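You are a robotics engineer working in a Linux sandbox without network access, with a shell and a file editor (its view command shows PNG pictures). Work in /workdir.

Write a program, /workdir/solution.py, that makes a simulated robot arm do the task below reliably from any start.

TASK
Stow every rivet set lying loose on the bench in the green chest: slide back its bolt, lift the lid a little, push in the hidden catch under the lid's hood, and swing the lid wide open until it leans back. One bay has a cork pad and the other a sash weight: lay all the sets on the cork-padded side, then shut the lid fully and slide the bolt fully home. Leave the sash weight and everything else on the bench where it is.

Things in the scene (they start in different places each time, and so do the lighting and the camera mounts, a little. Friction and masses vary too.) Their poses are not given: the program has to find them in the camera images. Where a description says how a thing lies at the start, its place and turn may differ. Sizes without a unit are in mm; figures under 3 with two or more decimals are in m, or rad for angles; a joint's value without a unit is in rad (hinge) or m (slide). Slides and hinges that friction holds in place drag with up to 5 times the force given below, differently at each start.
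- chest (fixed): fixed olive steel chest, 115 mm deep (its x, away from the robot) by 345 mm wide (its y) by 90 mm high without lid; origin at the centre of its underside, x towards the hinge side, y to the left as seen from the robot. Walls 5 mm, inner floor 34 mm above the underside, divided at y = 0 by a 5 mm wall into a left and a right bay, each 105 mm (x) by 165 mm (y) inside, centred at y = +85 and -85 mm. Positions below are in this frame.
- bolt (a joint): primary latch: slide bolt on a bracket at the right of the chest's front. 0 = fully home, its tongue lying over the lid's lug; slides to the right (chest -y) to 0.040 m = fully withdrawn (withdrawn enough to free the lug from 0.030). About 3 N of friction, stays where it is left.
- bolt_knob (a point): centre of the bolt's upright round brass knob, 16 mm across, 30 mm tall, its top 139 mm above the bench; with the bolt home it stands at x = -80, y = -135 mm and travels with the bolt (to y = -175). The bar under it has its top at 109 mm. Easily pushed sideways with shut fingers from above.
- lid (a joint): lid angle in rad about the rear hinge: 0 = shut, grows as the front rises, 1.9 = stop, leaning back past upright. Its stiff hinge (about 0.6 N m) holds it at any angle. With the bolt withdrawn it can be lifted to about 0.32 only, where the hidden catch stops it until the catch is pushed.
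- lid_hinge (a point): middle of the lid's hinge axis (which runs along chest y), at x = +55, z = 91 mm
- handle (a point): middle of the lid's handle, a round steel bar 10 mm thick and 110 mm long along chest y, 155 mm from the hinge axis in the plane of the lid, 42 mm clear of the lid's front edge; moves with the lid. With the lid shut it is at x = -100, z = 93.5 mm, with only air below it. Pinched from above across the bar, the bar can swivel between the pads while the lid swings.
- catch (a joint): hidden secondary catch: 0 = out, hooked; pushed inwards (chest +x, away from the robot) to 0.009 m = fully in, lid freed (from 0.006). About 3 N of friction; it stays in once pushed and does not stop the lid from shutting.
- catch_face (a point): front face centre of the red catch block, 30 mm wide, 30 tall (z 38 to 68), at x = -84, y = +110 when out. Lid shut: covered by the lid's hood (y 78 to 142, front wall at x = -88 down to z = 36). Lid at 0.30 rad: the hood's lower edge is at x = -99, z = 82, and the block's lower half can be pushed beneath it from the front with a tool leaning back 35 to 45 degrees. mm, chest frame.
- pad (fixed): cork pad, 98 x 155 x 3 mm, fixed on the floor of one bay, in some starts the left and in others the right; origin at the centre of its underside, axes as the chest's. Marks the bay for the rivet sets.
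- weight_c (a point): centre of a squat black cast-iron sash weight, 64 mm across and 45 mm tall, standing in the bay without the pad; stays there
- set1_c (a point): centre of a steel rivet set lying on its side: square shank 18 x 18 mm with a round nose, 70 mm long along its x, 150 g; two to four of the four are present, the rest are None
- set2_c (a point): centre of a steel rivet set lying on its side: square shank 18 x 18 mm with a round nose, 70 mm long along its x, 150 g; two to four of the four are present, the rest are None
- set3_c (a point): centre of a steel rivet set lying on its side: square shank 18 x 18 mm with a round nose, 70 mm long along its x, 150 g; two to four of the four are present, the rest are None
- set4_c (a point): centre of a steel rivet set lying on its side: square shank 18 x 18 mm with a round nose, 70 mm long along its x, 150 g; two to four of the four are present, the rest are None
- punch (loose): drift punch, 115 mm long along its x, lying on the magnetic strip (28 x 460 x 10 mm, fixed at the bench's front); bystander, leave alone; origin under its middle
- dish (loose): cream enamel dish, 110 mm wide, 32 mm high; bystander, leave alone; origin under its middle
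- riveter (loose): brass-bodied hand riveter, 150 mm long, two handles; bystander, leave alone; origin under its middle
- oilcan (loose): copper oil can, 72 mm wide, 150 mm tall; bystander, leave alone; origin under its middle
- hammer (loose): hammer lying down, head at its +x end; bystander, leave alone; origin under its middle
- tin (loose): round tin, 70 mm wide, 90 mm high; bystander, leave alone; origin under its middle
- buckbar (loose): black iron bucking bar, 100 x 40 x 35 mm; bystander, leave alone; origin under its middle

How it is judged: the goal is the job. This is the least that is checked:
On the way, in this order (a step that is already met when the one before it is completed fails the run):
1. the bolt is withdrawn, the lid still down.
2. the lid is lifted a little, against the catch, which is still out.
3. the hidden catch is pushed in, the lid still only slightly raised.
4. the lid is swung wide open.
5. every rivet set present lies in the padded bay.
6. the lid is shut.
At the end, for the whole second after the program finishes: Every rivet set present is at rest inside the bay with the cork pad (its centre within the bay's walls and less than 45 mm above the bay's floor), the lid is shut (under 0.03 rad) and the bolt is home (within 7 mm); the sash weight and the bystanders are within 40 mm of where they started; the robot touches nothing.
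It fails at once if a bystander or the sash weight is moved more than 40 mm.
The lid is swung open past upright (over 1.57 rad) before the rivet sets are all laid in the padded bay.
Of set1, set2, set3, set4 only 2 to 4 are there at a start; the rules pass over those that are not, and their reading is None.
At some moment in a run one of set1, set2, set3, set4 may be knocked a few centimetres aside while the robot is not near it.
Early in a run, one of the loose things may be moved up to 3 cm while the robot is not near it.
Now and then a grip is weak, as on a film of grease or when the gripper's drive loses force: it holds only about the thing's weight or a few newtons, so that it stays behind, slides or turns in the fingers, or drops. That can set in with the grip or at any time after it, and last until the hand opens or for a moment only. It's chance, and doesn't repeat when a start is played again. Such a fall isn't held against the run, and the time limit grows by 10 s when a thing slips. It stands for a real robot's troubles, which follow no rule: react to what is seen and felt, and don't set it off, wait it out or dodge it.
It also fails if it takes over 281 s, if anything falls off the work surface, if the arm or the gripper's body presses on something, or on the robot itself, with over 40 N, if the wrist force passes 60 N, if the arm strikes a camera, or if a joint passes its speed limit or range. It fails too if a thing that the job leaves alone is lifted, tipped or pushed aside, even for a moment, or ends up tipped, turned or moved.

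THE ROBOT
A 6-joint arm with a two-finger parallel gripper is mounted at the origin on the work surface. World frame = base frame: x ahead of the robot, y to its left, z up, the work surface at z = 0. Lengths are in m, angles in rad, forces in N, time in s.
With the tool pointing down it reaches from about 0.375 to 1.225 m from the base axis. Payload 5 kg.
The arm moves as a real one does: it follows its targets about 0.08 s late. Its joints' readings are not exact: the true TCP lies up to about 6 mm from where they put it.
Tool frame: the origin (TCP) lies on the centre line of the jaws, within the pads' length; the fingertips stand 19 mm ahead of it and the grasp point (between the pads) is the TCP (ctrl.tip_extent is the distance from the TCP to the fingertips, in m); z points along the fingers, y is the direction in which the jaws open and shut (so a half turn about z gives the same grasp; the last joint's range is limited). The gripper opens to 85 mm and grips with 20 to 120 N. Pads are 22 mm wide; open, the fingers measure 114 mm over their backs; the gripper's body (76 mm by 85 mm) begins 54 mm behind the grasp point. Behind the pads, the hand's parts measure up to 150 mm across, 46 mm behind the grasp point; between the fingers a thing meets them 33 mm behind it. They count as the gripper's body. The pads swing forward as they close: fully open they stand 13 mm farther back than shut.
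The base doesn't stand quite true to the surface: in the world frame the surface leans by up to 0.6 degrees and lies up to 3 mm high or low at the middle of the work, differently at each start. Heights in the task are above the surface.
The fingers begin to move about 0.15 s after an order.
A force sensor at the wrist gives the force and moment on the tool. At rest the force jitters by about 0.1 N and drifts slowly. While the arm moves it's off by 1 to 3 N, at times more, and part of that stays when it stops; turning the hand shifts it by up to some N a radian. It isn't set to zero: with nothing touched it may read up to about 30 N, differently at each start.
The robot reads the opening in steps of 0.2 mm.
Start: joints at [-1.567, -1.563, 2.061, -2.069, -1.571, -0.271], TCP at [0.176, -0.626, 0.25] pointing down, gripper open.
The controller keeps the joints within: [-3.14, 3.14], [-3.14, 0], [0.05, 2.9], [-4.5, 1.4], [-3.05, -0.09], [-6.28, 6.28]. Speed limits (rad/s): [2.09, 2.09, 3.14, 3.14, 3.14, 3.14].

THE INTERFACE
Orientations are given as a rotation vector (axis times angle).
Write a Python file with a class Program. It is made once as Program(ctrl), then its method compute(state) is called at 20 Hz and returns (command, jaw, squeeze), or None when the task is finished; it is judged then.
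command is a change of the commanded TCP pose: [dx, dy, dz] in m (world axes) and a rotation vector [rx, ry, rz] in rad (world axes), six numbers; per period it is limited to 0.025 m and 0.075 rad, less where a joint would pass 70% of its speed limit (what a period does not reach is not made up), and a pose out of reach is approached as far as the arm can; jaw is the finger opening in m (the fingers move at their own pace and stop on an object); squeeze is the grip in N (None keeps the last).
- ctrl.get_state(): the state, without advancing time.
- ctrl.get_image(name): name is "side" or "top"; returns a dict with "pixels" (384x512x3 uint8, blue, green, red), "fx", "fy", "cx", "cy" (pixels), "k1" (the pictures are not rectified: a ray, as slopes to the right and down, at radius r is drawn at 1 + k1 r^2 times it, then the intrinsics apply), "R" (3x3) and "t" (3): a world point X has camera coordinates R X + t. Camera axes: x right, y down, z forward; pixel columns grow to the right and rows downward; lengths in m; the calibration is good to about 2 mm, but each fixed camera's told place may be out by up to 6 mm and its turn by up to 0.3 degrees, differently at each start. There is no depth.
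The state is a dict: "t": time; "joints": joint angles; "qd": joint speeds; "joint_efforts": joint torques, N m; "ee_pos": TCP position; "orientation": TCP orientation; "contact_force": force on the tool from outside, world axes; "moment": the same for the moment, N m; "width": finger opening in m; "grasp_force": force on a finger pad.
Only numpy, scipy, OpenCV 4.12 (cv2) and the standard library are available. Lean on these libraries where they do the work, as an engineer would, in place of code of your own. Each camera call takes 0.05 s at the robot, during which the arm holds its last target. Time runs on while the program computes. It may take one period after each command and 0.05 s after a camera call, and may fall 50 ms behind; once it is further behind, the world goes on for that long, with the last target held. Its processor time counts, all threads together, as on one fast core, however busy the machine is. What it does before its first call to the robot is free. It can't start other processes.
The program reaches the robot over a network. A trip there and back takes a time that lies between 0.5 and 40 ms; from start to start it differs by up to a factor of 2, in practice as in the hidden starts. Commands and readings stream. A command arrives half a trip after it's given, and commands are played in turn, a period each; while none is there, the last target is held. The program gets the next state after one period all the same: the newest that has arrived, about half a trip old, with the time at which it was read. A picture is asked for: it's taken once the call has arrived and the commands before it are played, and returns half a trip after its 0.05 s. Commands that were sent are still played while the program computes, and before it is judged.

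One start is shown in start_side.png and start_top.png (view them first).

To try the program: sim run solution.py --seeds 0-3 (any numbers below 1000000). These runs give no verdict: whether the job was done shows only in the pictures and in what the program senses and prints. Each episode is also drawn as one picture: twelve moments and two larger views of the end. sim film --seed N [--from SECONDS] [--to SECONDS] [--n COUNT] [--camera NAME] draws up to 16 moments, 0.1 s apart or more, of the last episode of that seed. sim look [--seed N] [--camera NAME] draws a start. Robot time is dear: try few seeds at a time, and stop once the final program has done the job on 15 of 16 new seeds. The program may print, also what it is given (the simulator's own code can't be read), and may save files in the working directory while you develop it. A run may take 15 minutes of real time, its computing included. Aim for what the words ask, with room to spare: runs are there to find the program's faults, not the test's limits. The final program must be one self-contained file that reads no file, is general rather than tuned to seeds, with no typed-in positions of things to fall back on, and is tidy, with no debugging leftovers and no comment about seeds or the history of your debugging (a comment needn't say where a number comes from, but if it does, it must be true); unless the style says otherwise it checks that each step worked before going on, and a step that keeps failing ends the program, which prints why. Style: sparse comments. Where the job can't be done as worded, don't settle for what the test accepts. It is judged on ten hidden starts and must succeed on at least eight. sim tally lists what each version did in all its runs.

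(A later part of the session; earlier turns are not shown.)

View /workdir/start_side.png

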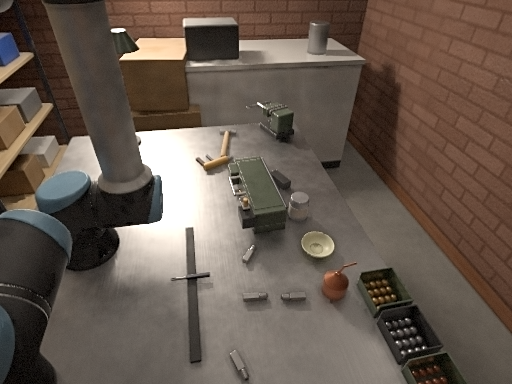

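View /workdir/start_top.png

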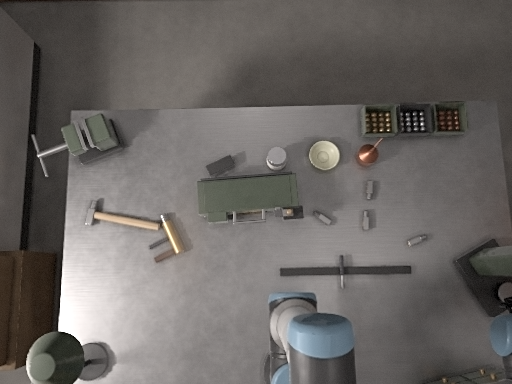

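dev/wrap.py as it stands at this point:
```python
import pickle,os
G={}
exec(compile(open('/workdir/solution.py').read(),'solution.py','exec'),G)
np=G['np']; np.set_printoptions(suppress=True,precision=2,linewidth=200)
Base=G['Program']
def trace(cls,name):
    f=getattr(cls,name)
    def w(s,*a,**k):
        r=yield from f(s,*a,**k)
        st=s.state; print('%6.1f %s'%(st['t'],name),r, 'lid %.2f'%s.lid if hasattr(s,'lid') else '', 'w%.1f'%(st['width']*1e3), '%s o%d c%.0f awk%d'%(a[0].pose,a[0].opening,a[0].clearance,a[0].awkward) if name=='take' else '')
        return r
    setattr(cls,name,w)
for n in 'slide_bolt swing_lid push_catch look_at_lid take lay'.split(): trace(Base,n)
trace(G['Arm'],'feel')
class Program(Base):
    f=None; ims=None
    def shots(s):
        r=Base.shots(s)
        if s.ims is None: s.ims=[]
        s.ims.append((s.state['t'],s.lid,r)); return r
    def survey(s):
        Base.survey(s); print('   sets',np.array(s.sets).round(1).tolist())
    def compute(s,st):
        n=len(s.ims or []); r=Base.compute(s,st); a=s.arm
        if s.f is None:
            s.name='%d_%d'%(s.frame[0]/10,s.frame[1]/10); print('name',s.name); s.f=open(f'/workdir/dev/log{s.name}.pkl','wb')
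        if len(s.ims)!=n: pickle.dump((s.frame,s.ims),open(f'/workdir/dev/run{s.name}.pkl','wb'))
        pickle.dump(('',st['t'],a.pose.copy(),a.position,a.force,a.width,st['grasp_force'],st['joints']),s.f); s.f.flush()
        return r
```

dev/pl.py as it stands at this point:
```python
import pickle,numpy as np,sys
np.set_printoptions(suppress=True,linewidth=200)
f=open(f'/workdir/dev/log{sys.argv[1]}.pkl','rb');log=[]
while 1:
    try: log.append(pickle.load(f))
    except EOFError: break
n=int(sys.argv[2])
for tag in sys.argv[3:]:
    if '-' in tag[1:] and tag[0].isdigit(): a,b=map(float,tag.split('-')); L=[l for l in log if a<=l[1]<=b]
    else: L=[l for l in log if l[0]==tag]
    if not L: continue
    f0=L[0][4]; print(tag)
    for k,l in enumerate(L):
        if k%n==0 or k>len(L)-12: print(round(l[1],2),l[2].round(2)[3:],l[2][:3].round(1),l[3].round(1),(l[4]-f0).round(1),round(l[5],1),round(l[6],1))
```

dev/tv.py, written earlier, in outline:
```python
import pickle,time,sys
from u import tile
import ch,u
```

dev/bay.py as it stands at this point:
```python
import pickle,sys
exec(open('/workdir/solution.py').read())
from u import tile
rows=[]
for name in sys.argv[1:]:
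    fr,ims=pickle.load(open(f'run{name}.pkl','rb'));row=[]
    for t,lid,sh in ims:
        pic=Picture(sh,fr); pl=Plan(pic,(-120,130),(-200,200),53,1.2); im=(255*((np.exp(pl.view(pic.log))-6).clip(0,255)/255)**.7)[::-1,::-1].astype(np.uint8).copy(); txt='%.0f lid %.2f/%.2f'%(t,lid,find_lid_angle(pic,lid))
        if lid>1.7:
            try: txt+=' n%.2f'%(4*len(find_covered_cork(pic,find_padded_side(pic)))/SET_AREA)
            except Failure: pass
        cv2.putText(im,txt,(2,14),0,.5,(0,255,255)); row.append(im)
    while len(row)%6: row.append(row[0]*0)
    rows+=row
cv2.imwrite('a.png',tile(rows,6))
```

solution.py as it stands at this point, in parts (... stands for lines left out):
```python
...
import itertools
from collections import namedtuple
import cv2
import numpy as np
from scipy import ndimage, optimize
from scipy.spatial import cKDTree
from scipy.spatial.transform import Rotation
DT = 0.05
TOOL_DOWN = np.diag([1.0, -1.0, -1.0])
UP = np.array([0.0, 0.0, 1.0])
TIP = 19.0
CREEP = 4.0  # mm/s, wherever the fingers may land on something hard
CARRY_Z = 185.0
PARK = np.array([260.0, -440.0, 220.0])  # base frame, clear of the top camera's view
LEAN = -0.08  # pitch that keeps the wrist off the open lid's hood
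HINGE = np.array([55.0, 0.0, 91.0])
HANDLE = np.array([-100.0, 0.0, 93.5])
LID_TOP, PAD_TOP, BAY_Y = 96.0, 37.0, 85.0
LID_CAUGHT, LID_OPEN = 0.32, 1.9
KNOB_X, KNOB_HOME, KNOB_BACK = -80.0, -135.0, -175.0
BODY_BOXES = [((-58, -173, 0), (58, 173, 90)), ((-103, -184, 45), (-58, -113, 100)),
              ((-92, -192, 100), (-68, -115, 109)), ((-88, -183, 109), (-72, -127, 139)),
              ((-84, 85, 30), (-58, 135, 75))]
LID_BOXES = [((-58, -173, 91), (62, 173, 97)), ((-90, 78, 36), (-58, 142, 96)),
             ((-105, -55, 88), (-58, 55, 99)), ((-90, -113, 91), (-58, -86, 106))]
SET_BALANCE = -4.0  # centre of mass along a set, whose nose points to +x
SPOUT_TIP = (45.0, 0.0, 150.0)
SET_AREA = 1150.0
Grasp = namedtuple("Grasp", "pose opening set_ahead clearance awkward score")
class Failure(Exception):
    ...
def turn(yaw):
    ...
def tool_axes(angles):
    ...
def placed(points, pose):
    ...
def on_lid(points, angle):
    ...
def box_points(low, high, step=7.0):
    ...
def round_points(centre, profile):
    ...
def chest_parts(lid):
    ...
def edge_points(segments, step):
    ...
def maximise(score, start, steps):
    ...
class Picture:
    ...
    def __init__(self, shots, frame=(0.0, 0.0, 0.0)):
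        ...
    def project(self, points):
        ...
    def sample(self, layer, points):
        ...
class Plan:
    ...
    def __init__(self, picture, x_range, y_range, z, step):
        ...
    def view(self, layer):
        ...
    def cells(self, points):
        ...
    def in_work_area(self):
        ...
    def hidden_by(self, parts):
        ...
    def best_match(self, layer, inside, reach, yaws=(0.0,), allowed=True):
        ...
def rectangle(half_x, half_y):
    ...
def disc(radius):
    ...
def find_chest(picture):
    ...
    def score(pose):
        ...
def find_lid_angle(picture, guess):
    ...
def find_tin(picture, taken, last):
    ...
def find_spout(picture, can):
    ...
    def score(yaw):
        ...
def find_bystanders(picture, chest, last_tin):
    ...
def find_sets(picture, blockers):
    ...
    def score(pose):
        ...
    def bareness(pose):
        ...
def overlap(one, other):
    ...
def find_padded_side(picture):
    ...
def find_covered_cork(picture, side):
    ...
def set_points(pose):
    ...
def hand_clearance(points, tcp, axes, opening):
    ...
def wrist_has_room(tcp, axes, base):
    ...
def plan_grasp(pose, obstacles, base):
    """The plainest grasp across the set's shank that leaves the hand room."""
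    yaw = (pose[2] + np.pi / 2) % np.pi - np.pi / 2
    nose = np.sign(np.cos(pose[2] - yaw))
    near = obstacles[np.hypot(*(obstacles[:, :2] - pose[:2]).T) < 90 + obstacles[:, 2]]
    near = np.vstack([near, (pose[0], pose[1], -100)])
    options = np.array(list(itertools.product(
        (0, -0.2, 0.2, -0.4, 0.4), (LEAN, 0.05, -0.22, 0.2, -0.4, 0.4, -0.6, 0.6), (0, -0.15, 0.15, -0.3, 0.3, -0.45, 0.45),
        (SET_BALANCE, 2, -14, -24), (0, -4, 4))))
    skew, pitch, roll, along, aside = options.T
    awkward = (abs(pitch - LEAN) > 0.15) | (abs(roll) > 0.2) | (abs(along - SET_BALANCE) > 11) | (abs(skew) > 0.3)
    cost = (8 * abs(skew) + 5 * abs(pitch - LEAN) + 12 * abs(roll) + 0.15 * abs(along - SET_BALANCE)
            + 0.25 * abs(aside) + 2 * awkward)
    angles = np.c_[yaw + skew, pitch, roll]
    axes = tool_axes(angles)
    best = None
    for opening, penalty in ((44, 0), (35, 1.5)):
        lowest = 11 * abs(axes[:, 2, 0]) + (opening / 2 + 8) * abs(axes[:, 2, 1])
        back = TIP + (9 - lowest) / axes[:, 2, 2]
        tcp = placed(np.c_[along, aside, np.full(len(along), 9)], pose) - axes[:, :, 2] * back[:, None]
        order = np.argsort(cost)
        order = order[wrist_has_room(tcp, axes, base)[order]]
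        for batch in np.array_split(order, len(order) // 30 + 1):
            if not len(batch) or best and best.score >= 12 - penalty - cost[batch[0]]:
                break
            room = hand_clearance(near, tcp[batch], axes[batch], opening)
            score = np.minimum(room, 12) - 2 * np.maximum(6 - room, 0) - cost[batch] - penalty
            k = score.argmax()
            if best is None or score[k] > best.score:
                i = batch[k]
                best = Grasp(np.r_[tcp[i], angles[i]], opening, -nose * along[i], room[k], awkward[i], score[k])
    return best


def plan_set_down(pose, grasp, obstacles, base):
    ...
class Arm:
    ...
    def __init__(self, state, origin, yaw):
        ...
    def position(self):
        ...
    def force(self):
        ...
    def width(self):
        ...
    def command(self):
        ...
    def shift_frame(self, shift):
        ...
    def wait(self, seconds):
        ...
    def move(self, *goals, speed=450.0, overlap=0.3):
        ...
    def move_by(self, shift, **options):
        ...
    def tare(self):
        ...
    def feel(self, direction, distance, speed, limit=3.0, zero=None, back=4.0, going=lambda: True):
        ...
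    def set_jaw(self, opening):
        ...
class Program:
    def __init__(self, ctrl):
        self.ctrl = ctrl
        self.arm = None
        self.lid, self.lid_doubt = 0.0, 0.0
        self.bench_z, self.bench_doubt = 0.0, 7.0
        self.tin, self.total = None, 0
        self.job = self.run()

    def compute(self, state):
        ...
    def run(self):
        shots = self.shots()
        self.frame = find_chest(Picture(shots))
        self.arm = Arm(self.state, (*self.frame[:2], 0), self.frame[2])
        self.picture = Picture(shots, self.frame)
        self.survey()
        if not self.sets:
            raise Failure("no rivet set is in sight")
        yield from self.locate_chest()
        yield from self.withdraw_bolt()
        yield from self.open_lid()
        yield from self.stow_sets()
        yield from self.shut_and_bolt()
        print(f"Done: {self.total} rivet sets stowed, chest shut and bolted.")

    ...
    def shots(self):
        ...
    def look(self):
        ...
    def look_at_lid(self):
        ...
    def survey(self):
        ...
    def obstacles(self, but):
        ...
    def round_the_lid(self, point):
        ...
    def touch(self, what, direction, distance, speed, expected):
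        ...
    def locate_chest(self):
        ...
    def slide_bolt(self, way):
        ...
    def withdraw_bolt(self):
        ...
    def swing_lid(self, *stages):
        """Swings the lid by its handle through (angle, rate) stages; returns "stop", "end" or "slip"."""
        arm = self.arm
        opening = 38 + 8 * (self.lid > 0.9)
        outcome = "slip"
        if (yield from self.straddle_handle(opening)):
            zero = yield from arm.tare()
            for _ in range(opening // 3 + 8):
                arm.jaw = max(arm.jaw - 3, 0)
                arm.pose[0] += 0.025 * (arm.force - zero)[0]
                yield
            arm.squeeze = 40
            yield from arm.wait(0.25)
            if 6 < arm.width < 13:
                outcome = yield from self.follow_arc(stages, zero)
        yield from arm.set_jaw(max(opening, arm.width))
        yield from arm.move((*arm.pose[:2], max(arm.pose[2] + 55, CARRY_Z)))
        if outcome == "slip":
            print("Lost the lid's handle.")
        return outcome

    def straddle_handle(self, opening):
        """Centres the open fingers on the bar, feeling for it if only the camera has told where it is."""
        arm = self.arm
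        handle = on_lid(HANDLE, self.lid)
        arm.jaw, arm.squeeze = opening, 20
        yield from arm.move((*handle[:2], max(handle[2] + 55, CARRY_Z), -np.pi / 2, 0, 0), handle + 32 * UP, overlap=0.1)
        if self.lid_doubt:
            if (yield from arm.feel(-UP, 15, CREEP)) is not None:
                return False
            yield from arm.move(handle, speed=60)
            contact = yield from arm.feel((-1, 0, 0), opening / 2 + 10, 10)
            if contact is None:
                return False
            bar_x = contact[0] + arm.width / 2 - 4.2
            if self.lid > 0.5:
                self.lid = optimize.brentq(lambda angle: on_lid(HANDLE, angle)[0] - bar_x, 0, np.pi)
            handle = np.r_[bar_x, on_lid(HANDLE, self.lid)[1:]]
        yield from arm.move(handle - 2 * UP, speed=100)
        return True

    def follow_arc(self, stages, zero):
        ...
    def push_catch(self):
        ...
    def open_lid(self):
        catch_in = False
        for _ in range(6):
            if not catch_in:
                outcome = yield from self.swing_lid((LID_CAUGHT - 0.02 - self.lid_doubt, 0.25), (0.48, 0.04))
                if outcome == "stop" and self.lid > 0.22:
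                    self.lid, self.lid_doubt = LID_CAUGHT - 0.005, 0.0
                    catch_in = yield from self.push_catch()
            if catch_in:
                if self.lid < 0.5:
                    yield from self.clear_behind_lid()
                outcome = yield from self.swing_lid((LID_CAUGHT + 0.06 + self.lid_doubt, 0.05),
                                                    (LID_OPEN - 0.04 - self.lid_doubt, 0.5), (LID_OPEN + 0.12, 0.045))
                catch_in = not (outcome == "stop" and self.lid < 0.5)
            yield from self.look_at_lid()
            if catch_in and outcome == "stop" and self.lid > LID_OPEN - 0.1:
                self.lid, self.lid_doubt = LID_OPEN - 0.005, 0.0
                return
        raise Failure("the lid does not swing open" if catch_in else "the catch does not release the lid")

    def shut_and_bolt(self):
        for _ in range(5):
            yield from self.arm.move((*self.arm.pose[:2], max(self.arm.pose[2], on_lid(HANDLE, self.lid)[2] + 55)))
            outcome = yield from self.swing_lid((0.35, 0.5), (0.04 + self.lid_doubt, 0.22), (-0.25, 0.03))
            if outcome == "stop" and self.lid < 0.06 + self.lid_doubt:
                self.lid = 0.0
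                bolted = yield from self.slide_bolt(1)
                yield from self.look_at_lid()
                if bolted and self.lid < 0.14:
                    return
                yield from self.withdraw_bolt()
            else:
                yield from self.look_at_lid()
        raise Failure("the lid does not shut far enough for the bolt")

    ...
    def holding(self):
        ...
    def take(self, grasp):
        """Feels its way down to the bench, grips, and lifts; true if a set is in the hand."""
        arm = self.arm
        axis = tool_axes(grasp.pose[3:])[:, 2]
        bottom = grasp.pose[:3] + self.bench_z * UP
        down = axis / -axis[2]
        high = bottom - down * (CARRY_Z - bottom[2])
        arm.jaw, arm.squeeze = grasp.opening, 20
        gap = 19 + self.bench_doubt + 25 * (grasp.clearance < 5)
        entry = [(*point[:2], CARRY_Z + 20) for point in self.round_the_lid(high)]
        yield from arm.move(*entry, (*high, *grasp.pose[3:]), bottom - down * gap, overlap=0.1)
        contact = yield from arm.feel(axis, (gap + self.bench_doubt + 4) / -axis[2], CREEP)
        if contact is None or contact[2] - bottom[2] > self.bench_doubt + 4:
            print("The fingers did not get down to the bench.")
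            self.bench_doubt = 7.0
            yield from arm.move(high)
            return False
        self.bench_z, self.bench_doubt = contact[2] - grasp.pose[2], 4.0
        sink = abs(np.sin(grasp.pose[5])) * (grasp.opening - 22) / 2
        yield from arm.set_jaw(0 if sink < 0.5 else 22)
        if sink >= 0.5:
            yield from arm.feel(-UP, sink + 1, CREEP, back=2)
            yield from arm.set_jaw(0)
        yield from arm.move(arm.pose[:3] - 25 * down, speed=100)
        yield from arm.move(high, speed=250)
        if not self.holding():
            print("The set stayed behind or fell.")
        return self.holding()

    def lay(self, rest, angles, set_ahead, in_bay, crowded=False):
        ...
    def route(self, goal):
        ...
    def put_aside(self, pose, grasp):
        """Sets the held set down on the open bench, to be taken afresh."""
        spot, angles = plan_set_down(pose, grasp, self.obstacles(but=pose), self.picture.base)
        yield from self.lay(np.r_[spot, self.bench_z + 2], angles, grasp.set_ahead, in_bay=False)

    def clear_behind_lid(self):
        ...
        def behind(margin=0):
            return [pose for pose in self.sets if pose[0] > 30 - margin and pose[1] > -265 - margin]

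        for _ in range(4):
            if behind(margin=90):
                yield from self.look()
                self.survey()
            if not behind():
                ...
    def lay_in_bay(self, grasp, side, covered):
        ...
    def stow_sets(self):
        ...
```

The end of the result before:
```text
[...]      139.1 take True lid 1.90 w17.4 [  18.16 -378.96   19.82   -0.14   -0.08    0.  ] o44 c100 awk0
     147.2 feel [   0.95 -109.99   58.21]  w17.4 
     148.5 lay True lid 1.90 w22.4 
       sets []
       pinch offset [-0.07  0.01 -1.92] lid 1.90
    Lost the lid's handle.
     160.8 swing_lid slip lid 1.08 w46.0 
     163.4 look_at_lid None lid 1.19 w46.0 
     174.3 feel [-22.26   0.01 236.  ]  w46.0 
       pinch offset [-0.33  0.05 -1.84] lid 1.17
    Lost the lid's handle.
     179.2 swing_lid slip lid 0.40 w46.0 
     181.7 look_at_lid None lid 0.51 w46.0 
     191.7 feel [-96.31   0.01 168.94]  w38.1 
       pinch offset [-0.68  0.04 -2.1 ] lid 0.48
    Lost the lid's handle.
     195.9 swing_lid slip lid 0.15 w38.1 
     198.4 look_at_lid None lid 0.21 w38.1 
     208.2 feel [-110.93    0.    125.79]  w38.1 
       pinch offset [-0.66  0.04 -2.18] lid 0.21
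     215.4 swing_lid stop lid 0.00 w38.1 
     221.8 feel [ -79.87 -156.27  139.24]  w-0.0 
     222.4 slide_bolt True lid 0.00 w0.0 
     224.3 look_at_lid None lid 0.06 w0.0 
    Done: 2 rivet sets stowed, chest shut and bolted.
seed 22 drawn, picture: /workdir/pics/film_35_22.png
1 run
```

```bash
cd /workdir; python3 - <<'E'
exec(open('/workdir/dev/ed.py').read())
rep("opening = 38 + 8 * (self.lid > 0.9)","opening = round(np.interp(self.lid, (0.6, 1.2), (38, 66))) if self.lid_doubt else 38")
rep("opening / 2 + 10, 10)","opening - 8, 10)")
rep("""                self.lid = optimize.brentq(lambda angle: on_lid(HANDLE, angle)[0] - bar_x, 0, np.pi)
""","""                self.lid = optimize.brentq(lambda angle: on_lid(HANDLE, angle)[0] - bar_x, 0, np.pi)
                self.lid_doubt = 0.02
""")
rep("""        self.survey()
        if not self.sets:
            raise Failure("no rivet""","""        self.shut_reading = find_lid_angle(self.picture, 0.0)
        self.survey()
        if not self.sets:
            raise Failure("no rivet""")
rep("self.lid < 0.14:","self.lid < self.shut_reading + 0.12:")
rep("""                self.lid, self.lid_doubt = LID_OPEN - 0.005, 0.0
                return
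""","""                self.lid, self.lid_doubt = LID_OPEN - 0.005, 0.0
                return
            catch_in = catch_in or self.lid > LID_CAUGHT + 0.1
""")
rep("back = TIP + (9 - lowest)","back = TIP - 2 + (9 - lowest)")
rep("self.bench_z + 2]","self.bench_z]")
rep("self.bench_doubt = 0.0, 7.0","self.bench_doubt = 0.0, 9.0"); rep("self.bench_doubt = 7.0","self.bench_doubt = 9.0"); rep("grasp.pose[2], 4.0","grasp.pose[2], 5.0")
rep("contact[2] - bottom[2] > self.bench_doubt + 4","contact[2] - bottom[2] > self.bench_doubt + 2")
save()
E
sim run dev/wrap.py --seeds 100-107 > dev/o.txt; grep -vE "feel|slide_bolt True|push_catch True" dev/o.txt; sim tally | tail -3
```

```text
seed 100: ran (289.67 s, 16.58 s of it while the program computed)
  peaks (forces smoothed over 0.04 s; joint_speed as a share of its limit): {'wrist_N': 32.77, 'joint_speed': 0.67}
  printed:
       sets [[-98.5, -257.2, 1.2], [141.5, -455.9, 1.8]]
    name 53_11
      30.2 swing_lid stop lid 0.35 w38.1 
      50.1 swing_lid stop lid 1.92 w38.1 
      52.7 look_at_lid None lid 1.90 w38.1 
       sets [[-67.5, -243.5, 1.0], [141.5, -455.9, 1.8]]
      67.0 take True lid 1.90 w17.4 [ -71.02 -248.69   18.99    0.97   -0.22    0.  ] o44 c15 awk0
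      77.1 lay True lid 1.90 w22.4 
       sets [[141.5, -455.8, 1.8]]
    The set stayed behind or fell.
      93.5 take False lid 1.90 w0.0 [ 129.69 -461.46   27.19   -1.32   -0.08    0.45] o35 c12 awk1
       sets [[143.0, -454.3, 1.8]]
    The set stayed behind or fell.
     108.6 take False lid 1.90 w0.0 [ 131.41 -460.25   27.19   -1.29   -0.08    0.45] o35 c11 awk1
       sets [[143.2, -454.2, 1.9]]
    The set stayed behind or fell.
     123.7 take False lid 1.90 w0.0 [ 131.75 -460.56   27.19   -1.26   -0.08    0.45] o35 c11 awk1
       sets [[143.1, -453.8, 1.9]]
    The set stayed behind or fell.
     138.6 take False lid 1.90 w0.0 [ 131.81 -460.44   27.19   -1.23   -0.08    0.45] o35 c11 awk1
       sets [[143.0, -453.7, 1.9]]
    The set stayed behind or fell.
     153.4 take False lid 1.90 w0.0 [ 131.86 -460.48   27.19   -1.22   -0.08    0.45] o35 c11 awk1
       sets [[143.0, -453.6, 1.9]]
    The set stayed behind or fell.
     168.2 take False lid 1.90 w0.0 [ 131.91 -460.51   27.19   -1.21   -0.08    0.45] o35 c11 awk1
       sets [[142.8, -453.2, 1.9]]
    The set stayed behind or fell.
     183.1 take False lid 1.90 w0.0 [ 131.85 -460.24   27.19   -1.2    -0.08    0.45] o35 c12 awk1
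       sets [[142.8, -453.1, 8.2]]
    The set stayed behind or fell.
     197.9 take False lid 1.90 w0.0 [ 131.94 -460.35   27.19   -1.18   -0.08    0.45] o35 c11 awk1
       sets [[143.2, -452.7, 8.3]]
    The set stayed behind or fell.
     215.5 take False lid 1.90 w0.0 [ 122.05 -444.27   29.61   -1.16   -0.6     0.45] o44 c13 awk1
       sets [[139.4, -447.1, 2.1]]
     230.7 take True lid 1.90 w18.6 [ 131.82 -443.68   23.9    -0.62   -0.4     0.15] o44 c12 awk1
     237.7 lay True lid 1.90 w23.6 
       sets [[20.6, -437.0, 2.6]]
     250.1 take True lid 1.90 w17.4 [  23.39 -438.63   17.82   -0.54   -0.08    0.  ] o44 c98 awk0
     261.1 lay True lid 1.90 w22.4 
       sets []
     279.4 swing_lid stop lid -0.03 w38.1 
     288.1 look_at_lid None lid 0.00 w0.0 
    Done: 2 rivet sets stowed, chest shut and bolted.
seed 101: ran (168.5 s, 6.94 s of it while the program computed)
  peaks (forces smoothed over 0.04 s; joint_speed as a share of its limit): {'wrist_N': 37.99, 'joint_speed': 0.51}
  printed:
       sets [[-64.4, -337.8, 8.4], [-204.3, -395.3, 0.4], [-139.1, -238.2, 1.2]]
    name 60_9
      30.9 swing_lid stop lid 0.35 w38.1 
      50.9 swing_lid stop lid 1.92 w38.1 
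      53.6 look_at_lid None lid 1.89 w38.1 
       sets [[-105.2, -357.3, 2.6], [-204.2, -395.2, 0.4], [-139.0, -238.2, 1.2]]
      66.1 take True lid 1.90 w17.4 [-102.39 -358.98   17.82   -0.52   -0.08    0.  ] o44 c37 awk0
      75.5 lay True lid 1.90 w22.4 
       sets [[-204.2, -395.2, 0.4], [-139.1, -238.2, 1.2]]
    The set stayed behind or fell.
      91.2 take False lid 1.90 w0.0 [-140.97 -242.46   17.82    1.15   -0.08    0.  ] o44 c34 awk0
       sets [[-204.2, -395.2, 0.4], [-146.3, -236.3, 1.3]]
     106.9 take True lid 1.90 w17.4 [-147.75 -240.82   17.82    1.26   -0.08    0.  ] o44 c32 awk0
     116.3 lay True lid 1.90 w22.4 
       sets [[-204.2, -395.2, 0.4]]
     131.9 take True lid 1.90 w19.0 [-208.08 -398.95   22.1     0.39   -0.08    0.15] o44 c13 awk0
     141.0 lay True lid 1.90 w24.0 
       sets []
     158.1 swing_lid stop lid -0.02 w38.1 
     166.9 look_at_lid None lid 0.00 w0.0 
    Done: 3 rivet sets stowed, chest shut and bolted.
seed 102: ran (178.63 s, 6.84 s of it while the program computed)
  peaks (forces smoothed over 0.04 s; joint_speed as a share of its limit): {'wrist_N': 27.23, 'joint_speed': 0.61}
  printed:
       sets [[-143.9, -308.0, 3.1], [-154.7, -527.0, 2.7], [-151.8, -464.0, 2.4], [-54.2, -439.5, 5.5]]
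    name 65_13
      31.1 swing_lid stop lid 0.35 w38.1 
      50.9 swing_lid stop lid 1.92 w38.1 
      53.7 look_at_lid None lid 1.90 w38.1 
       sets [[-143.9, -308.1, 3.1], [-155.2, -527.0, 2.7], [-117.9, -429.5, 1.9], [-54.3, -439.6, 5.5]]
      67.5 take True lid 1.90 w17.4 [-140.66 -308.26   17.82   -0.06   -0.08    0.  ] o44 c50 awk0
      77.0 lay True lid 1.90 w22.4 
       sets [[-154.9, -527.0, 2.7], [-117.8, -429.3, 1.9], [-54.5, -439.3, 5.5]]
      91.3 take True lid 1.90 w17.4 [-151.87 -528.39   17.82   -0.43   -0.08    0.  ] o44 c36 awk0
     101.5 lay True lid 1.90 w22.4 
       sets [[-117.8, -429.3, 1.9], [-54.5, -439.0, 5.5]]
     115.5 take True lid 1.90 w17.4 [ -54.74 -432.79   17.82   -0.82   -0.08    0.  ] o44 c12 awk0
     125.5 lay True lid 1.90 w22.4 
       sets [[-117.9, -429.3, 1.9]]
     139.8 take True lid 1.90 w17.4 [-116.95 -432.51   17.82   -1.28   -0.08    0.  ] o44 c98 awk0
     150.1 lay True lid 1.90 w22.4 
       sets []
     168.2 swing_lid stop lid -0.04 w38.1 
     177.1 look_at_lid None lid 0.00 w0.0 
    Done: 4 rivet sets stowed, chest shut and bolted.
seed 103: ran (139.71 s, 5.77 s of it while the program computed)
  peaks (forces smoothed over 0.04 s; joint_speed as a share of its limit): {'wrist_N': 29.79, 'joint_speed': 0.58}
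  printed:
       sets [[-158.4, -290.4, 2.0], [-13.9, -341.4, 5.1]]
    name 64_15
      31.5 swing_lid stop lid 0.35 w38.1 
       sets [[-150.9, -328.6, 2.1], [-13.8, -341.6, 5.1]]
      56.8 swing_lid stop lid 1.92 w38.1 
      59.7 look_at_lid None lid 1.89 w38.1 
       sets [[-13.9, -341.5, 5.1], [-151.0, -328.6, 2.1]]
      73.0 take True lid 1.90 w17.4 [ -15.71 -337.15   17.82   -1.18   -0.08    0.  ] o44 c21 awk0
      84.4 lay True lid 1.90 w22.4 
       sets [[-151.0, -328.6, 2.1]]
      99.7 take True lid 1.90 w17.6 [-149.35 -331.49   17.82   -1.04   -0.08    0.  ] o44 c81 awk0
     110.6 lay True lid 1.90 w22.6 
       sets []
     129.1 swing_lid stop lid -0.03 w38.1 
     138.2 look_at_lid None lid 0.00 w0.0 
    Done: 2 rivet sets stowed, chest shut and bolted.
seed 104: ran (189.88 s, 6.74 s of it while the program computed)
  peaks (forces smoothed over 0.04 s; joint_speed as a share of its limit): {'wrist_N': 34.28, 'joint_speed': 0.65}
  printed:
       sets [[-38.7, -649.2, 5.2], [-123.6, -511.9, 0.3], [-75.3, -562.7, 0.1], [-37.2, -413.4, 1.3]]
    name 61_23
      31.7 swing_lid stop lid 0.35 w38.1 
      51.6 swing_lid stop lid 1.92 w38.1 
      54.6 look_at_lid None lid 1.88 w38.1 
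       sets [[-124.1, -512.1, 0.3], [-75.4, -562.7, 0.1], [12.3, -657.5, 5.6], [-37.3, -413.6, 1.3]]
      68.1 take True lid 1.90 w17.4 [ -80.12 -563.09   17.82    0.08   -0.08    0.  ] o44 c14 awk0
      79.0 lay True lid 1.90 w22.4 
       sets [[-123.8, -512.0, 0.3], [12.4, -657.6, 5.6], [-37.2, -413.6, 1.3]]
      94.3 take True lid 1.90 w17.6 [-128.25 -513.5    17.82    0.32   -0.08    0.  ] o44 c42 awk0
     105.1 lay True lid 1.90 w22.6 
       sets [[12.5, -657.7, 5.6], [-37.0, -413.3, 1.3]]
     120.0 take True lid 1.90 w17.4 [   8.82 -654.76   17.82   -0.69   -0.08    0.  ] o44 c65 awk0
     131.9 lay True lid 1.90 w22.4 
       sets [[-37.2, -413.4, 1.3]]
     148.4 take True lid 1.90 w17.4 [ -38.45 -417.95   17.82    1.3    -0.08    0.  ] o44 c79 awk0
     160.1 lay True lid 1.90 w22.4 
       sets []
     179.1 swing_lid stop lid -0.03 w38.1 
     188.3 look_at_lid None lid 0.03 w0.0 
    Done: 4 rivet sets stowed, chest shut and bolted.
seed 105: ran (154.05 s, 7.06 s of it while the program computed)
  peaks (forces smoothed over 0.04 s; joint_speed as a share of its limit): {'wrist_N': 36.47, 'joint_speed': 0.64}
  printed:
       sets [[-68.4, -301.5, 0.7], [-60.7, -413.3, 1.8], [122.6, -279.0, 3.4]]
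    name 53_2
      29.8 swing_lid stop lid 0.35 w38.1 
       sets [[-60.7, -413.6, 1.8], [-114.0, -278.3, 1.3], [122.6, -279.0, 3.4]]
      54.1 swing_lid stop lid 1.92 w38.1 
      56.4 look_at_lid None lid 1.90 w38.1 
       sets [[-60.7, -413.3, 1.8], [-114.0, -278.3, 1.3], [122.5, -279.0, 3.4]]
      69.1 take True lid 1.90 w17.4 [ -60.   -416.47   17.82   -1.34   -0.08    0.  ] o44 c98 awk0
      78.5 lay True lid 1.90 w22.4 
       sets [[-114.0, -278.6, 1.3], [122.6, -279.0, 3.4]]
      94.0 take True lid 1.90 w17.4 [-115.28 -283.17   17.82    1.3    -0.08    0.  ] o44 c33 awk0
     103.7 lay True lid 1.90 w22.4 
       sets [[122.5, -279.1, 3.4]]
     117.7 take True lid 1.90 w17.4 [ 125.65 -278.14   17.82    0.29   -0.08    0.  ] o44 c14 awk0
     127.2 lay True lid 1.90 w22.4 
       sets []
     144.1 swing_lid stop lid -0.03 w38.1 
     152.5 look_at_lid None lid 0.00 w0.0 
    Done: 3 rivet sets stowed, chest shut and bolted.
seed 106: ran (190.87 s, 8.18 s of it while the program computed)
  peaks (forces smoothed over 0.04 s; joint_speed as a share of its limit): {'wrist_N': 32.3, 'joint_speed': 0.69}
  printed:
       sets [[-99.7, -367.3, 1.2], [-51.4, -273.3, -0.1], [-117.1, -553.1, 5.5], [-12.0, -555.7, 0.8]]
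    name 55_15
      30.6 swing_lid stop lid 0.35 w38.1 
       sets [[-51.5, -272.9, -0.1], [-99.6, -367.2, 1.2], [-117.1, -553.1, 5.5], [-12.0, -555.6, 0.8]]
      55.9 swing_lid stop lid 1.92 w38.1 
      58.6 look_at_lid None lid 1.87 w38.1 
       sets [[10.0, -246.8, 0.2], [-99.7, -367.3, 1.2], [-117.1, -553.1, 5.5], [-11.9, -555.7, 0.8]]
      73.8 take True lid 1.90 w17.4 [-101.56 -371.58   17.82    1.16   -0.08    0.  ] o44 c42 awk0
      84.8 lay True lid 1.90 w22.4 
       sets [[10.0, -246.8, 0.2], [-117.1, -553.1, 5.5], [-12.0, -555.7, 0.8]]
      99.7 take True lid 1.90 w17.4 [-120.31 -549.61   17.82   -0.83   -0.08    0.  ] o44 c56 awk0
     110.1 lay True lid 1.90 w22.4 
       sets [[10.0, -246.8, 0.2], [-12.0, -555.7, 0.8]]
     125.2 take True lid 1.90 w17.6 [ -15.38 -558.93   17.82    0.77   -0.08    0.  ] o44 c99 awk0
     136.8 lay True lid 1.90 w22.6 
       sets [[10.0, -246.8, 0.2]]
     151.8 take True lid 1.90 w17.4 [   5.97 -251.47   17.82    0.15   -0.08    0.  ] o44 c12 awk0
     162.2 lay True lid 1.90 w22.4 
       sets []
     180.4 swing_lid stop lid -0.03 w38.1 
     189.3 look_at_lid None lid 0.05 w0.0 
    Done: 4 rivet sets stowed, chest shut and bolted.
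seed 107: ran (131.6 s, 4.72 s of it while the program computed)
  peaks (forces smoothed over 0.04 s; joint_speed as a share of its limit): {'wrist_N': 28.76, 'joint_speed': 0.55}
  printed:
       sets [[-135.1, -639.2, 4.2], [-191.5, -300.0, 2.7]]
    name 61_19
      30.6 swing_lid stop lid 0.35 w38.1 
      50.5 swing_lid stop lid 1.92 w38.1 
      53.5 look_at_lid None lid 1.90 w38.1 
       sets [[-135.2, -639.2, 4.2], [-163.3, -263.3, 2.2]]
      66.8 take True lid 1.90 w17.4 [-133.59 -636.37   17.82    1.05   -0.08    0.  ] o44 c98 awk0
      77.7 lay True lid 1.90 w22.4 
       sets [[-163.4, -263.3, 2.2]]
      93.1 take True lid 1.90 w17.4 [-161.43 -265.95   17.82   -0.94   -0.08    0.  ] o44 c31 awk0
     102.5 lay True lid 1.90 w22.4 
       sets []
     120.9 swing_lid stop lid -0.04 w38.1 
     130.0 look_at_lid None lid 0.00 w0.0 
    Done: 2 rivet sets stowed, chest shut and bolted.
seed 100 drawn, picture: /workdir/pics/film_43_100.png
seed 101 drawn, picture: /workdir/pics/film_43_101.png
seed 102 drawn, picture: /workdir/pics/film_43_102.png
seed 103 drawn, picture: /workdir/pics/film_43_103.png
seed 104 drawn, picture: /workdir/pics/film_43_104.png
seed 105 drawn, picture: /workdir/pics/film_43_105.png
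seed 106 drawn, picture: /workdir/pics/film_43_106.png
seed 107 drawn, picture: /workdir/pics/film_43_107.png
8 run
version 7, dev/wrap.py: 13 runs, on seeds 6-8,21,100-107; peak wrist force 43 N, highest fall 3 mm, largest shift of a thing to be left alone 2 mm
version 8, dev/slip.py: 2 runs, on seeds 22; peak wrist force 66 N, highest fall 0 mm, largest shift of a thing to be left alone 0 mm
The program as it stands hasn't run.
```

```bash
cd /workdir/dev; grep -A32 "seed 100: ran" o.txt | grep -A12 "77.1 lay"; python3 pl.py 53_11 2 89.6-92.6; cat > mv.py <<'E'
import pickle,sys
exec(open('/workdir/solution.py').read())
np.set_printoptions(suppress=True,precision=1,linewidth=200)
for name in sys.argv[1:]:
    fr,ims=pickle.load(open(f'run{name}.pkl','rb')); p0=Picture(ims[0][2],fr)
    th,_=find_bystanders(p0,chest_parts(0),None); out=[]
    for t,lid,sh in ims[1:]:
        p=Picture(sh,fr); row=[]
        for k in (0,1,3,5):
            c=th[k].mean(0); r=(62,40,0,40,0,62)[k]; pl=Plan(p0,(c[0]-r,c[0]+r),(c[1]-(r if k<5 else 16),c[1]+(r if k<5 else 16)),c[2],1)
            f=(lambda q:q.warm) if k==1 else (lambda q:q.grey)
            try: w=cv2.findTransformECC(pl.view(f(p0)),pl.view(f(p)),np.eye(2,3,dtype=np.float32),cv2.MOTION_TRANSLATION)[1]; row.append(np.hypot(*w[:,2]))
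            except cv2.error: row.append(99)
        out.append('%d:%s'%(t,np.array(row)))
    print(name,*out)
E
python3 mv.py 53_11 60_9 62_6 61_3 66_0 52_4 53_2 61_23
python3 -c "
from tv import *
fr,ims=pickle.load(open('run53_11.pkl','rb'))
o=[]
for k in (2,3,11,12):
  try: o.append(cv2.resize(draw(ims[k][2],fr,1.9)[50:350,400:800],None,fx=2,fy=2))
  except NameError as e: print(e)
cv2.imwrite('a.png',tile(o,2))"
```

View /workdir/dev/a.png

```text
      77.1 lay True lid 1.90 w22.4 
       sets [[141.5, -455.8, 1.8]]
      90.6 feel [ 129.2  -461.5    26.88]  w35.0 
      91.6 feel [ 127.97 -461.73   29.93]  w21.9 
    The set stayed behind or fell.
      93.5 take False lid 1.90 w0.0 [ 129.69 -461.46   27.19   -1.32   -0.08    0.45] o35 c12 awk1
       sets [[143.0, -454.3, 1.8]]
     105.7 feel [ 131.36 -460.25   26.91]  w35.0 
     106.7 feel [ 130.11 -460.52   29.93]  w21.9 
    The set stayed behind or fell.
     108.6 take False lid 1.90 w0.0 [ 131.41 -460.25   27.19   -1.29   -0.08    0.45] o35 c11 awk1
       sets [[143.2, -454.2, 1.9]]
89.6-92.6
89.63 [-1.32 -0.08  0.45] [ 128.  -461.6   29.3] [ 127.7 -461.6   29.9] [0. 0. 0.] 35.0 0.0
89.73 [-1.32 -0.08  0.45] [ 128.2 -461.6   29. ] [ 127.9 -461.6   29.6] [ 0.2 -0.   0.1] 35.0 0.0
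89.83 [-1.32 -0.08  0.45] [ 128.4 -461.6   28.6] [ 128.1 -461.6   29.2] [ 0.4 -0.2  0.1] 35.0 0.0
89.93 [-1.32 -0.08  0.45] [ 128.6 -461.6   28.3] [ 128.3 -461.6   28.8] [ 0.2 -0.1 -0. ] 35.0 0.0
90.03 [-1.32 -0.08  0.45] [ 128.7 -461.5   27.9] [ 128.4 -461.6   28.5] [ 0.2 -0.2 -0.1] 35.0 0.0
90.13 [-1.32 -0.08  0.45] [ 128.9 -461.5   27.5] [ 128.6 -461.5   28.1] [ 0.1 -0.1 -0.1] 35.0 0.0
90.23 [-1.32 -0.08  0.45] [ 129.1 -461.5   27.2] [ 128.8 -461.5   27.8] [ 0.2 -0.2 -0.1] 35.0 0.0
90.33 [-1.32 -0.08  0.45] [ 129.3 -461.5   26.8] [ 129.  -461.5   27.4] [-0.1  0.  -0.1] 35.0 0.0
90.43 [-1.32 -0.08  0.45] [ 129.4 -461.5   26.5] [ 129.1 -461.5   27.1] [-0.9 -0.1  1. ] 35.0 0.4
90.53 [-1.32 -0.08  0.45] [ 127.7 -461.6   30.1] [ 129.3 -461.5   26.7] [-5.3  0.5  6. ] 35.0 3.1
90.63 [-1.32 -0.08  0.45] [ 127.7 -461.6   30.1] [ 128.2 -461.6   28.8] [0.1 0.4 0.4] 35.0 0.0
90.73 [-1.32 -0.08  0.45] [ 127.7 -461.6   30.1] [ 127.7 -461.7   30.1] [ 0.1  0.  -0.2] 35.0 0.0
90.83 [-1.32 -0.08  0.45] [ 127.7 -461.6   30.1] [ 127.7 -461.6   30.1] [ 0.2  0.  -0.6] 27.9 0.0
90.93 [-1.32 -0.08  0.45] [ 127.7 -461.6   30.1] [ 127.8 -461.7   30.2] [0.5 0.6 2.6] 21.9 1.5
91.03 [-1.32 -0.08  0.45] [ 127.7 -461.6   30.1] [ 127.8 -461.7   30.3] [0.4 0.7 2.5] 21.9 1.4
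91.13 [-1.32 -0.08  0.45] [ 127.7 -461.6   30.1] [ 127.8 -461.7   30.3] [0.4 0.5 2.6] 21.9 1.4
91.23 [-1.32 -0.08  0.45] [ 127.7 -461.6   30.1] [ 127.8 -461.7   30.3] [0.5 0.6 2.5] 21.9 1.4
91.33 [-1.32 -0.08  0.45] [ 127.7 -461.6   29.7] [ 127.8 -461.7   30.3] [0.3 0.6 2.5] 21.9 1.4
91.43 [-1.32 -0.08  0.45] [ 127.7 -461.6   29.3] [ 127.9 -461.7   30.1] [0.  1.1 4. ] 21.9 2.2
91.53 [-1.32 -0.08  0.45] [ 127.7 -461.6   31.1] [ 128.  -461.7   29.9] [-0.4  1.5  7.1] 21.9 3.7
91.63 [-1.32 -0.08  0.45] [ 127.7 -461.6   31.1] [ 128.  -461.8   30. ] [-0.2  0.7  5.2] 21.9 3.0
91.73 [-1.32 -0.08  0.45] [ 127.7 -461.6   31.1] [ 127.8 -461.7   31. ] [ 0.4 -0.3 -0.1] 21.9 0.0
91.83 [-1.32 -0.08  0.45] [ 127.7 -461.6   31.1] [ 127.7 -461.6   31.1] [ 0.3 -0.2 -0.3] 21.5 0.0
91.93 [-1.32 -0.08  0.45] [ 127.7 -461.6   31.1] [ 128.1 -461.8   31.6] [-0.6  1.1  7. ] 13.9 16.0
92.03 [-1.32 -0.08  0.45] [ 127.7 -461.6   31.1] [ 128.  -461.8   31.6] [-0.1  0.8  6.8] 13.9 15.9
92.08 [-1.32 -0.08  0.45] [ 127.3 -461.7   31.9] [ 128.  -461.8   31.6] [-0.1  0.9  6.9] 13.9 15.9
92.13 [-1.32 -0.08  0.45] [ 126.2 -461.8   34.2] [ 128.  -461.8   31.6] [-0.2  0.8  6.8] 13.9 15.9
92.18 [-1.32 -0.08  0.45] [ 124.5 -461.9   37.7] [ 128.  -461.8   31.7] [0.6 0.7 7.2] 13.5 16.3
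92.23 [-1.32 -0.08  0.45] [ 122.4 -462.1   41.9] [ 127.8 -462.    32.7] [-2.4 -0.8 18.3] 7.9 11.2
92.28 [-1.32 -0.08  0.45] [ 120.2 -462.3   46.4] [ 126.7 -462.1   34.5] [ 1.6 -0.5  0.1] 3.5 14.5
92.33 [-1.32 -0.08  0.45] [ 118.2 -462.4   50.5] [ 124.9 -462.    37. ] [-0.5  0.1 -2.2] 0.4 0.0
92.38 [-1.32 -0.08  0.45] [ 116.6 -462.6   53.7] [ 122.9 -462.    40.7] [-0.2  0.4 -1.3] 0.0 0.0
92.43 [-1.32 -0.08  0.45] [ 115.7 -462.6   55.6] [ 120.8 -462.2   45. ] [ 0.1  0.1 -0.7] 0.0 0.0
92.48 [-1.32 -0.08  0.45] [ 115.4 -462.7   56.1] [ 118.9 -462.4   49.1] [-0.  -0.2 -0.4] 0.0 0.0
92.53 [-1.32 -0.08  0.45] [ 115.  -462.7   57.1] [ 117.3 -462.5   52.5] [0.1 0.3 0.1] 0.0 0.0
92.58 [-1.32 -0.08  0.45] [ 113.5 -462.8   60. ] [ 116.2 -462.7   54.8] [-0.5  0.1  0.6] 0.0 0.0
53_11 52:[0.9 0.1 0.7 0.6] 80:[0.9 0.  0.3 0.3] 94:[0.8 0.1 0.3 0.9] 110:[0.8 0.  2.5 2.6] 125:[0.9 0.  0.3 1.9] 139:[0.9 0.  0.3 1.4] 154:[0.9 0.1 0.3 1.3] 169:[0.9 0.  0.8 0.4] 184:[0.9 0.1 0.3 0.4] 199:[0.9 0.1 0.3 0.3] 217:[0.8 0.  4.4 0.4] 238:[0.9 0.  0.5 0.8] 264:[0.9 0.  0.3 2.3] 288:[0.  0.  0.  1.9]
60_9 53:[1.2 0.3 0.2 0.2] 78:[1.2 0.3 0.1 0.3] 93:[1.2 0.4 0.2 0.2] 118:[1.2 0.6 0.2 0.3] 143:[1.2 0.5 0.1 0.3] 166:[0.  0.2 0.  0.2]
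62_6 41:[0.2 0.1 0.6 0.2] 56:[0.4 0.1 4.5 0.2] 83:[0.5 0.1 4.4 0.1] 108:[0.4 0.2 4.3 0.3] 131:[0.4 0.2 4.5 0.3] 158:[0.4 0.2 4.6 0.2] 182:[0.  0.1 0.7 0.5]
61_3 51:[0.7 0.2 1.3 0.1] 78:[0.8 0.2 1.3 0.1] 93:[0.8 0.2 1.3 0.1] 120:[0.8 0.2 1.3 0.1] 145:[0.8 0.1 1.2 0.1] 170:[0.8 0.2 1.2 0.1] 194:[0.8 0.2 1.3 0.1] 218:[0.  0.  0.  0.1]
66_0 51:[ 0.3  1.5 26.9  0.1] 81:[ 0.3  1.6 26.3  0. ] 108:[ 0.3  1.6 19.3  0.1] 136:[ 0.3  1.6 24.4  0.1] 161:[ 0.3  1.6 26.7  0.1] 187:[ 0.3  1.6 27.   0.1] 212:[ 0.3  1.6 23.   0. ] 236:[0.  1.4 0.  0.1]
52_4 18:[0.  0.1 0.1 0.2] 44:[0.  0.1 0.2 0.1] 82:[0.1 0.1 1.1 0.2] 109:[0.1 0.2 0.2 0.2] 134:[0.1 0.1 0.3 0.2] 157:[0.  0.1 0.1 0.3]
53_2 41:[0.  0.  0.  0.1] 56:[0.  0.  0.1 0.1] 80:[0.  0.1 0.2 0.1] 105:[0.  0.  0.1 0.1] 129:[0.  0.1 0.1 0. ] 152:[0. 0. 0. 0.]
61_23 54:[0.2 0.1 0.1 0.5] 82:[0.2 0.1 0.2 0.4] 108:[0.2 0.1 0.3 0.5] 135:[0.2 0.1 0.1 0.5] 163:[0.2 0.1 0.7 0.4] 188:[0.  0.  0.  0.5]
1 lid 1.9 t 0.1 0.9 0.1 (141,-455) c14 [ 0.   -0.08  0.45] o35 a-4 AWK
1 lid 1.9 t 0.1 0.8 0.1 (143,-454) c12 [ 0.   -0.08  0.45] o35 a-4 AWK
1 lid 1.9 t 0.1 0.8 0.0 (139,-447) c12 [ 0.4  -0.22  0.  ] o44 a2 AWK
1 lid 1.9 t 0.1 0.9 0.0 (20,-436) c100
```

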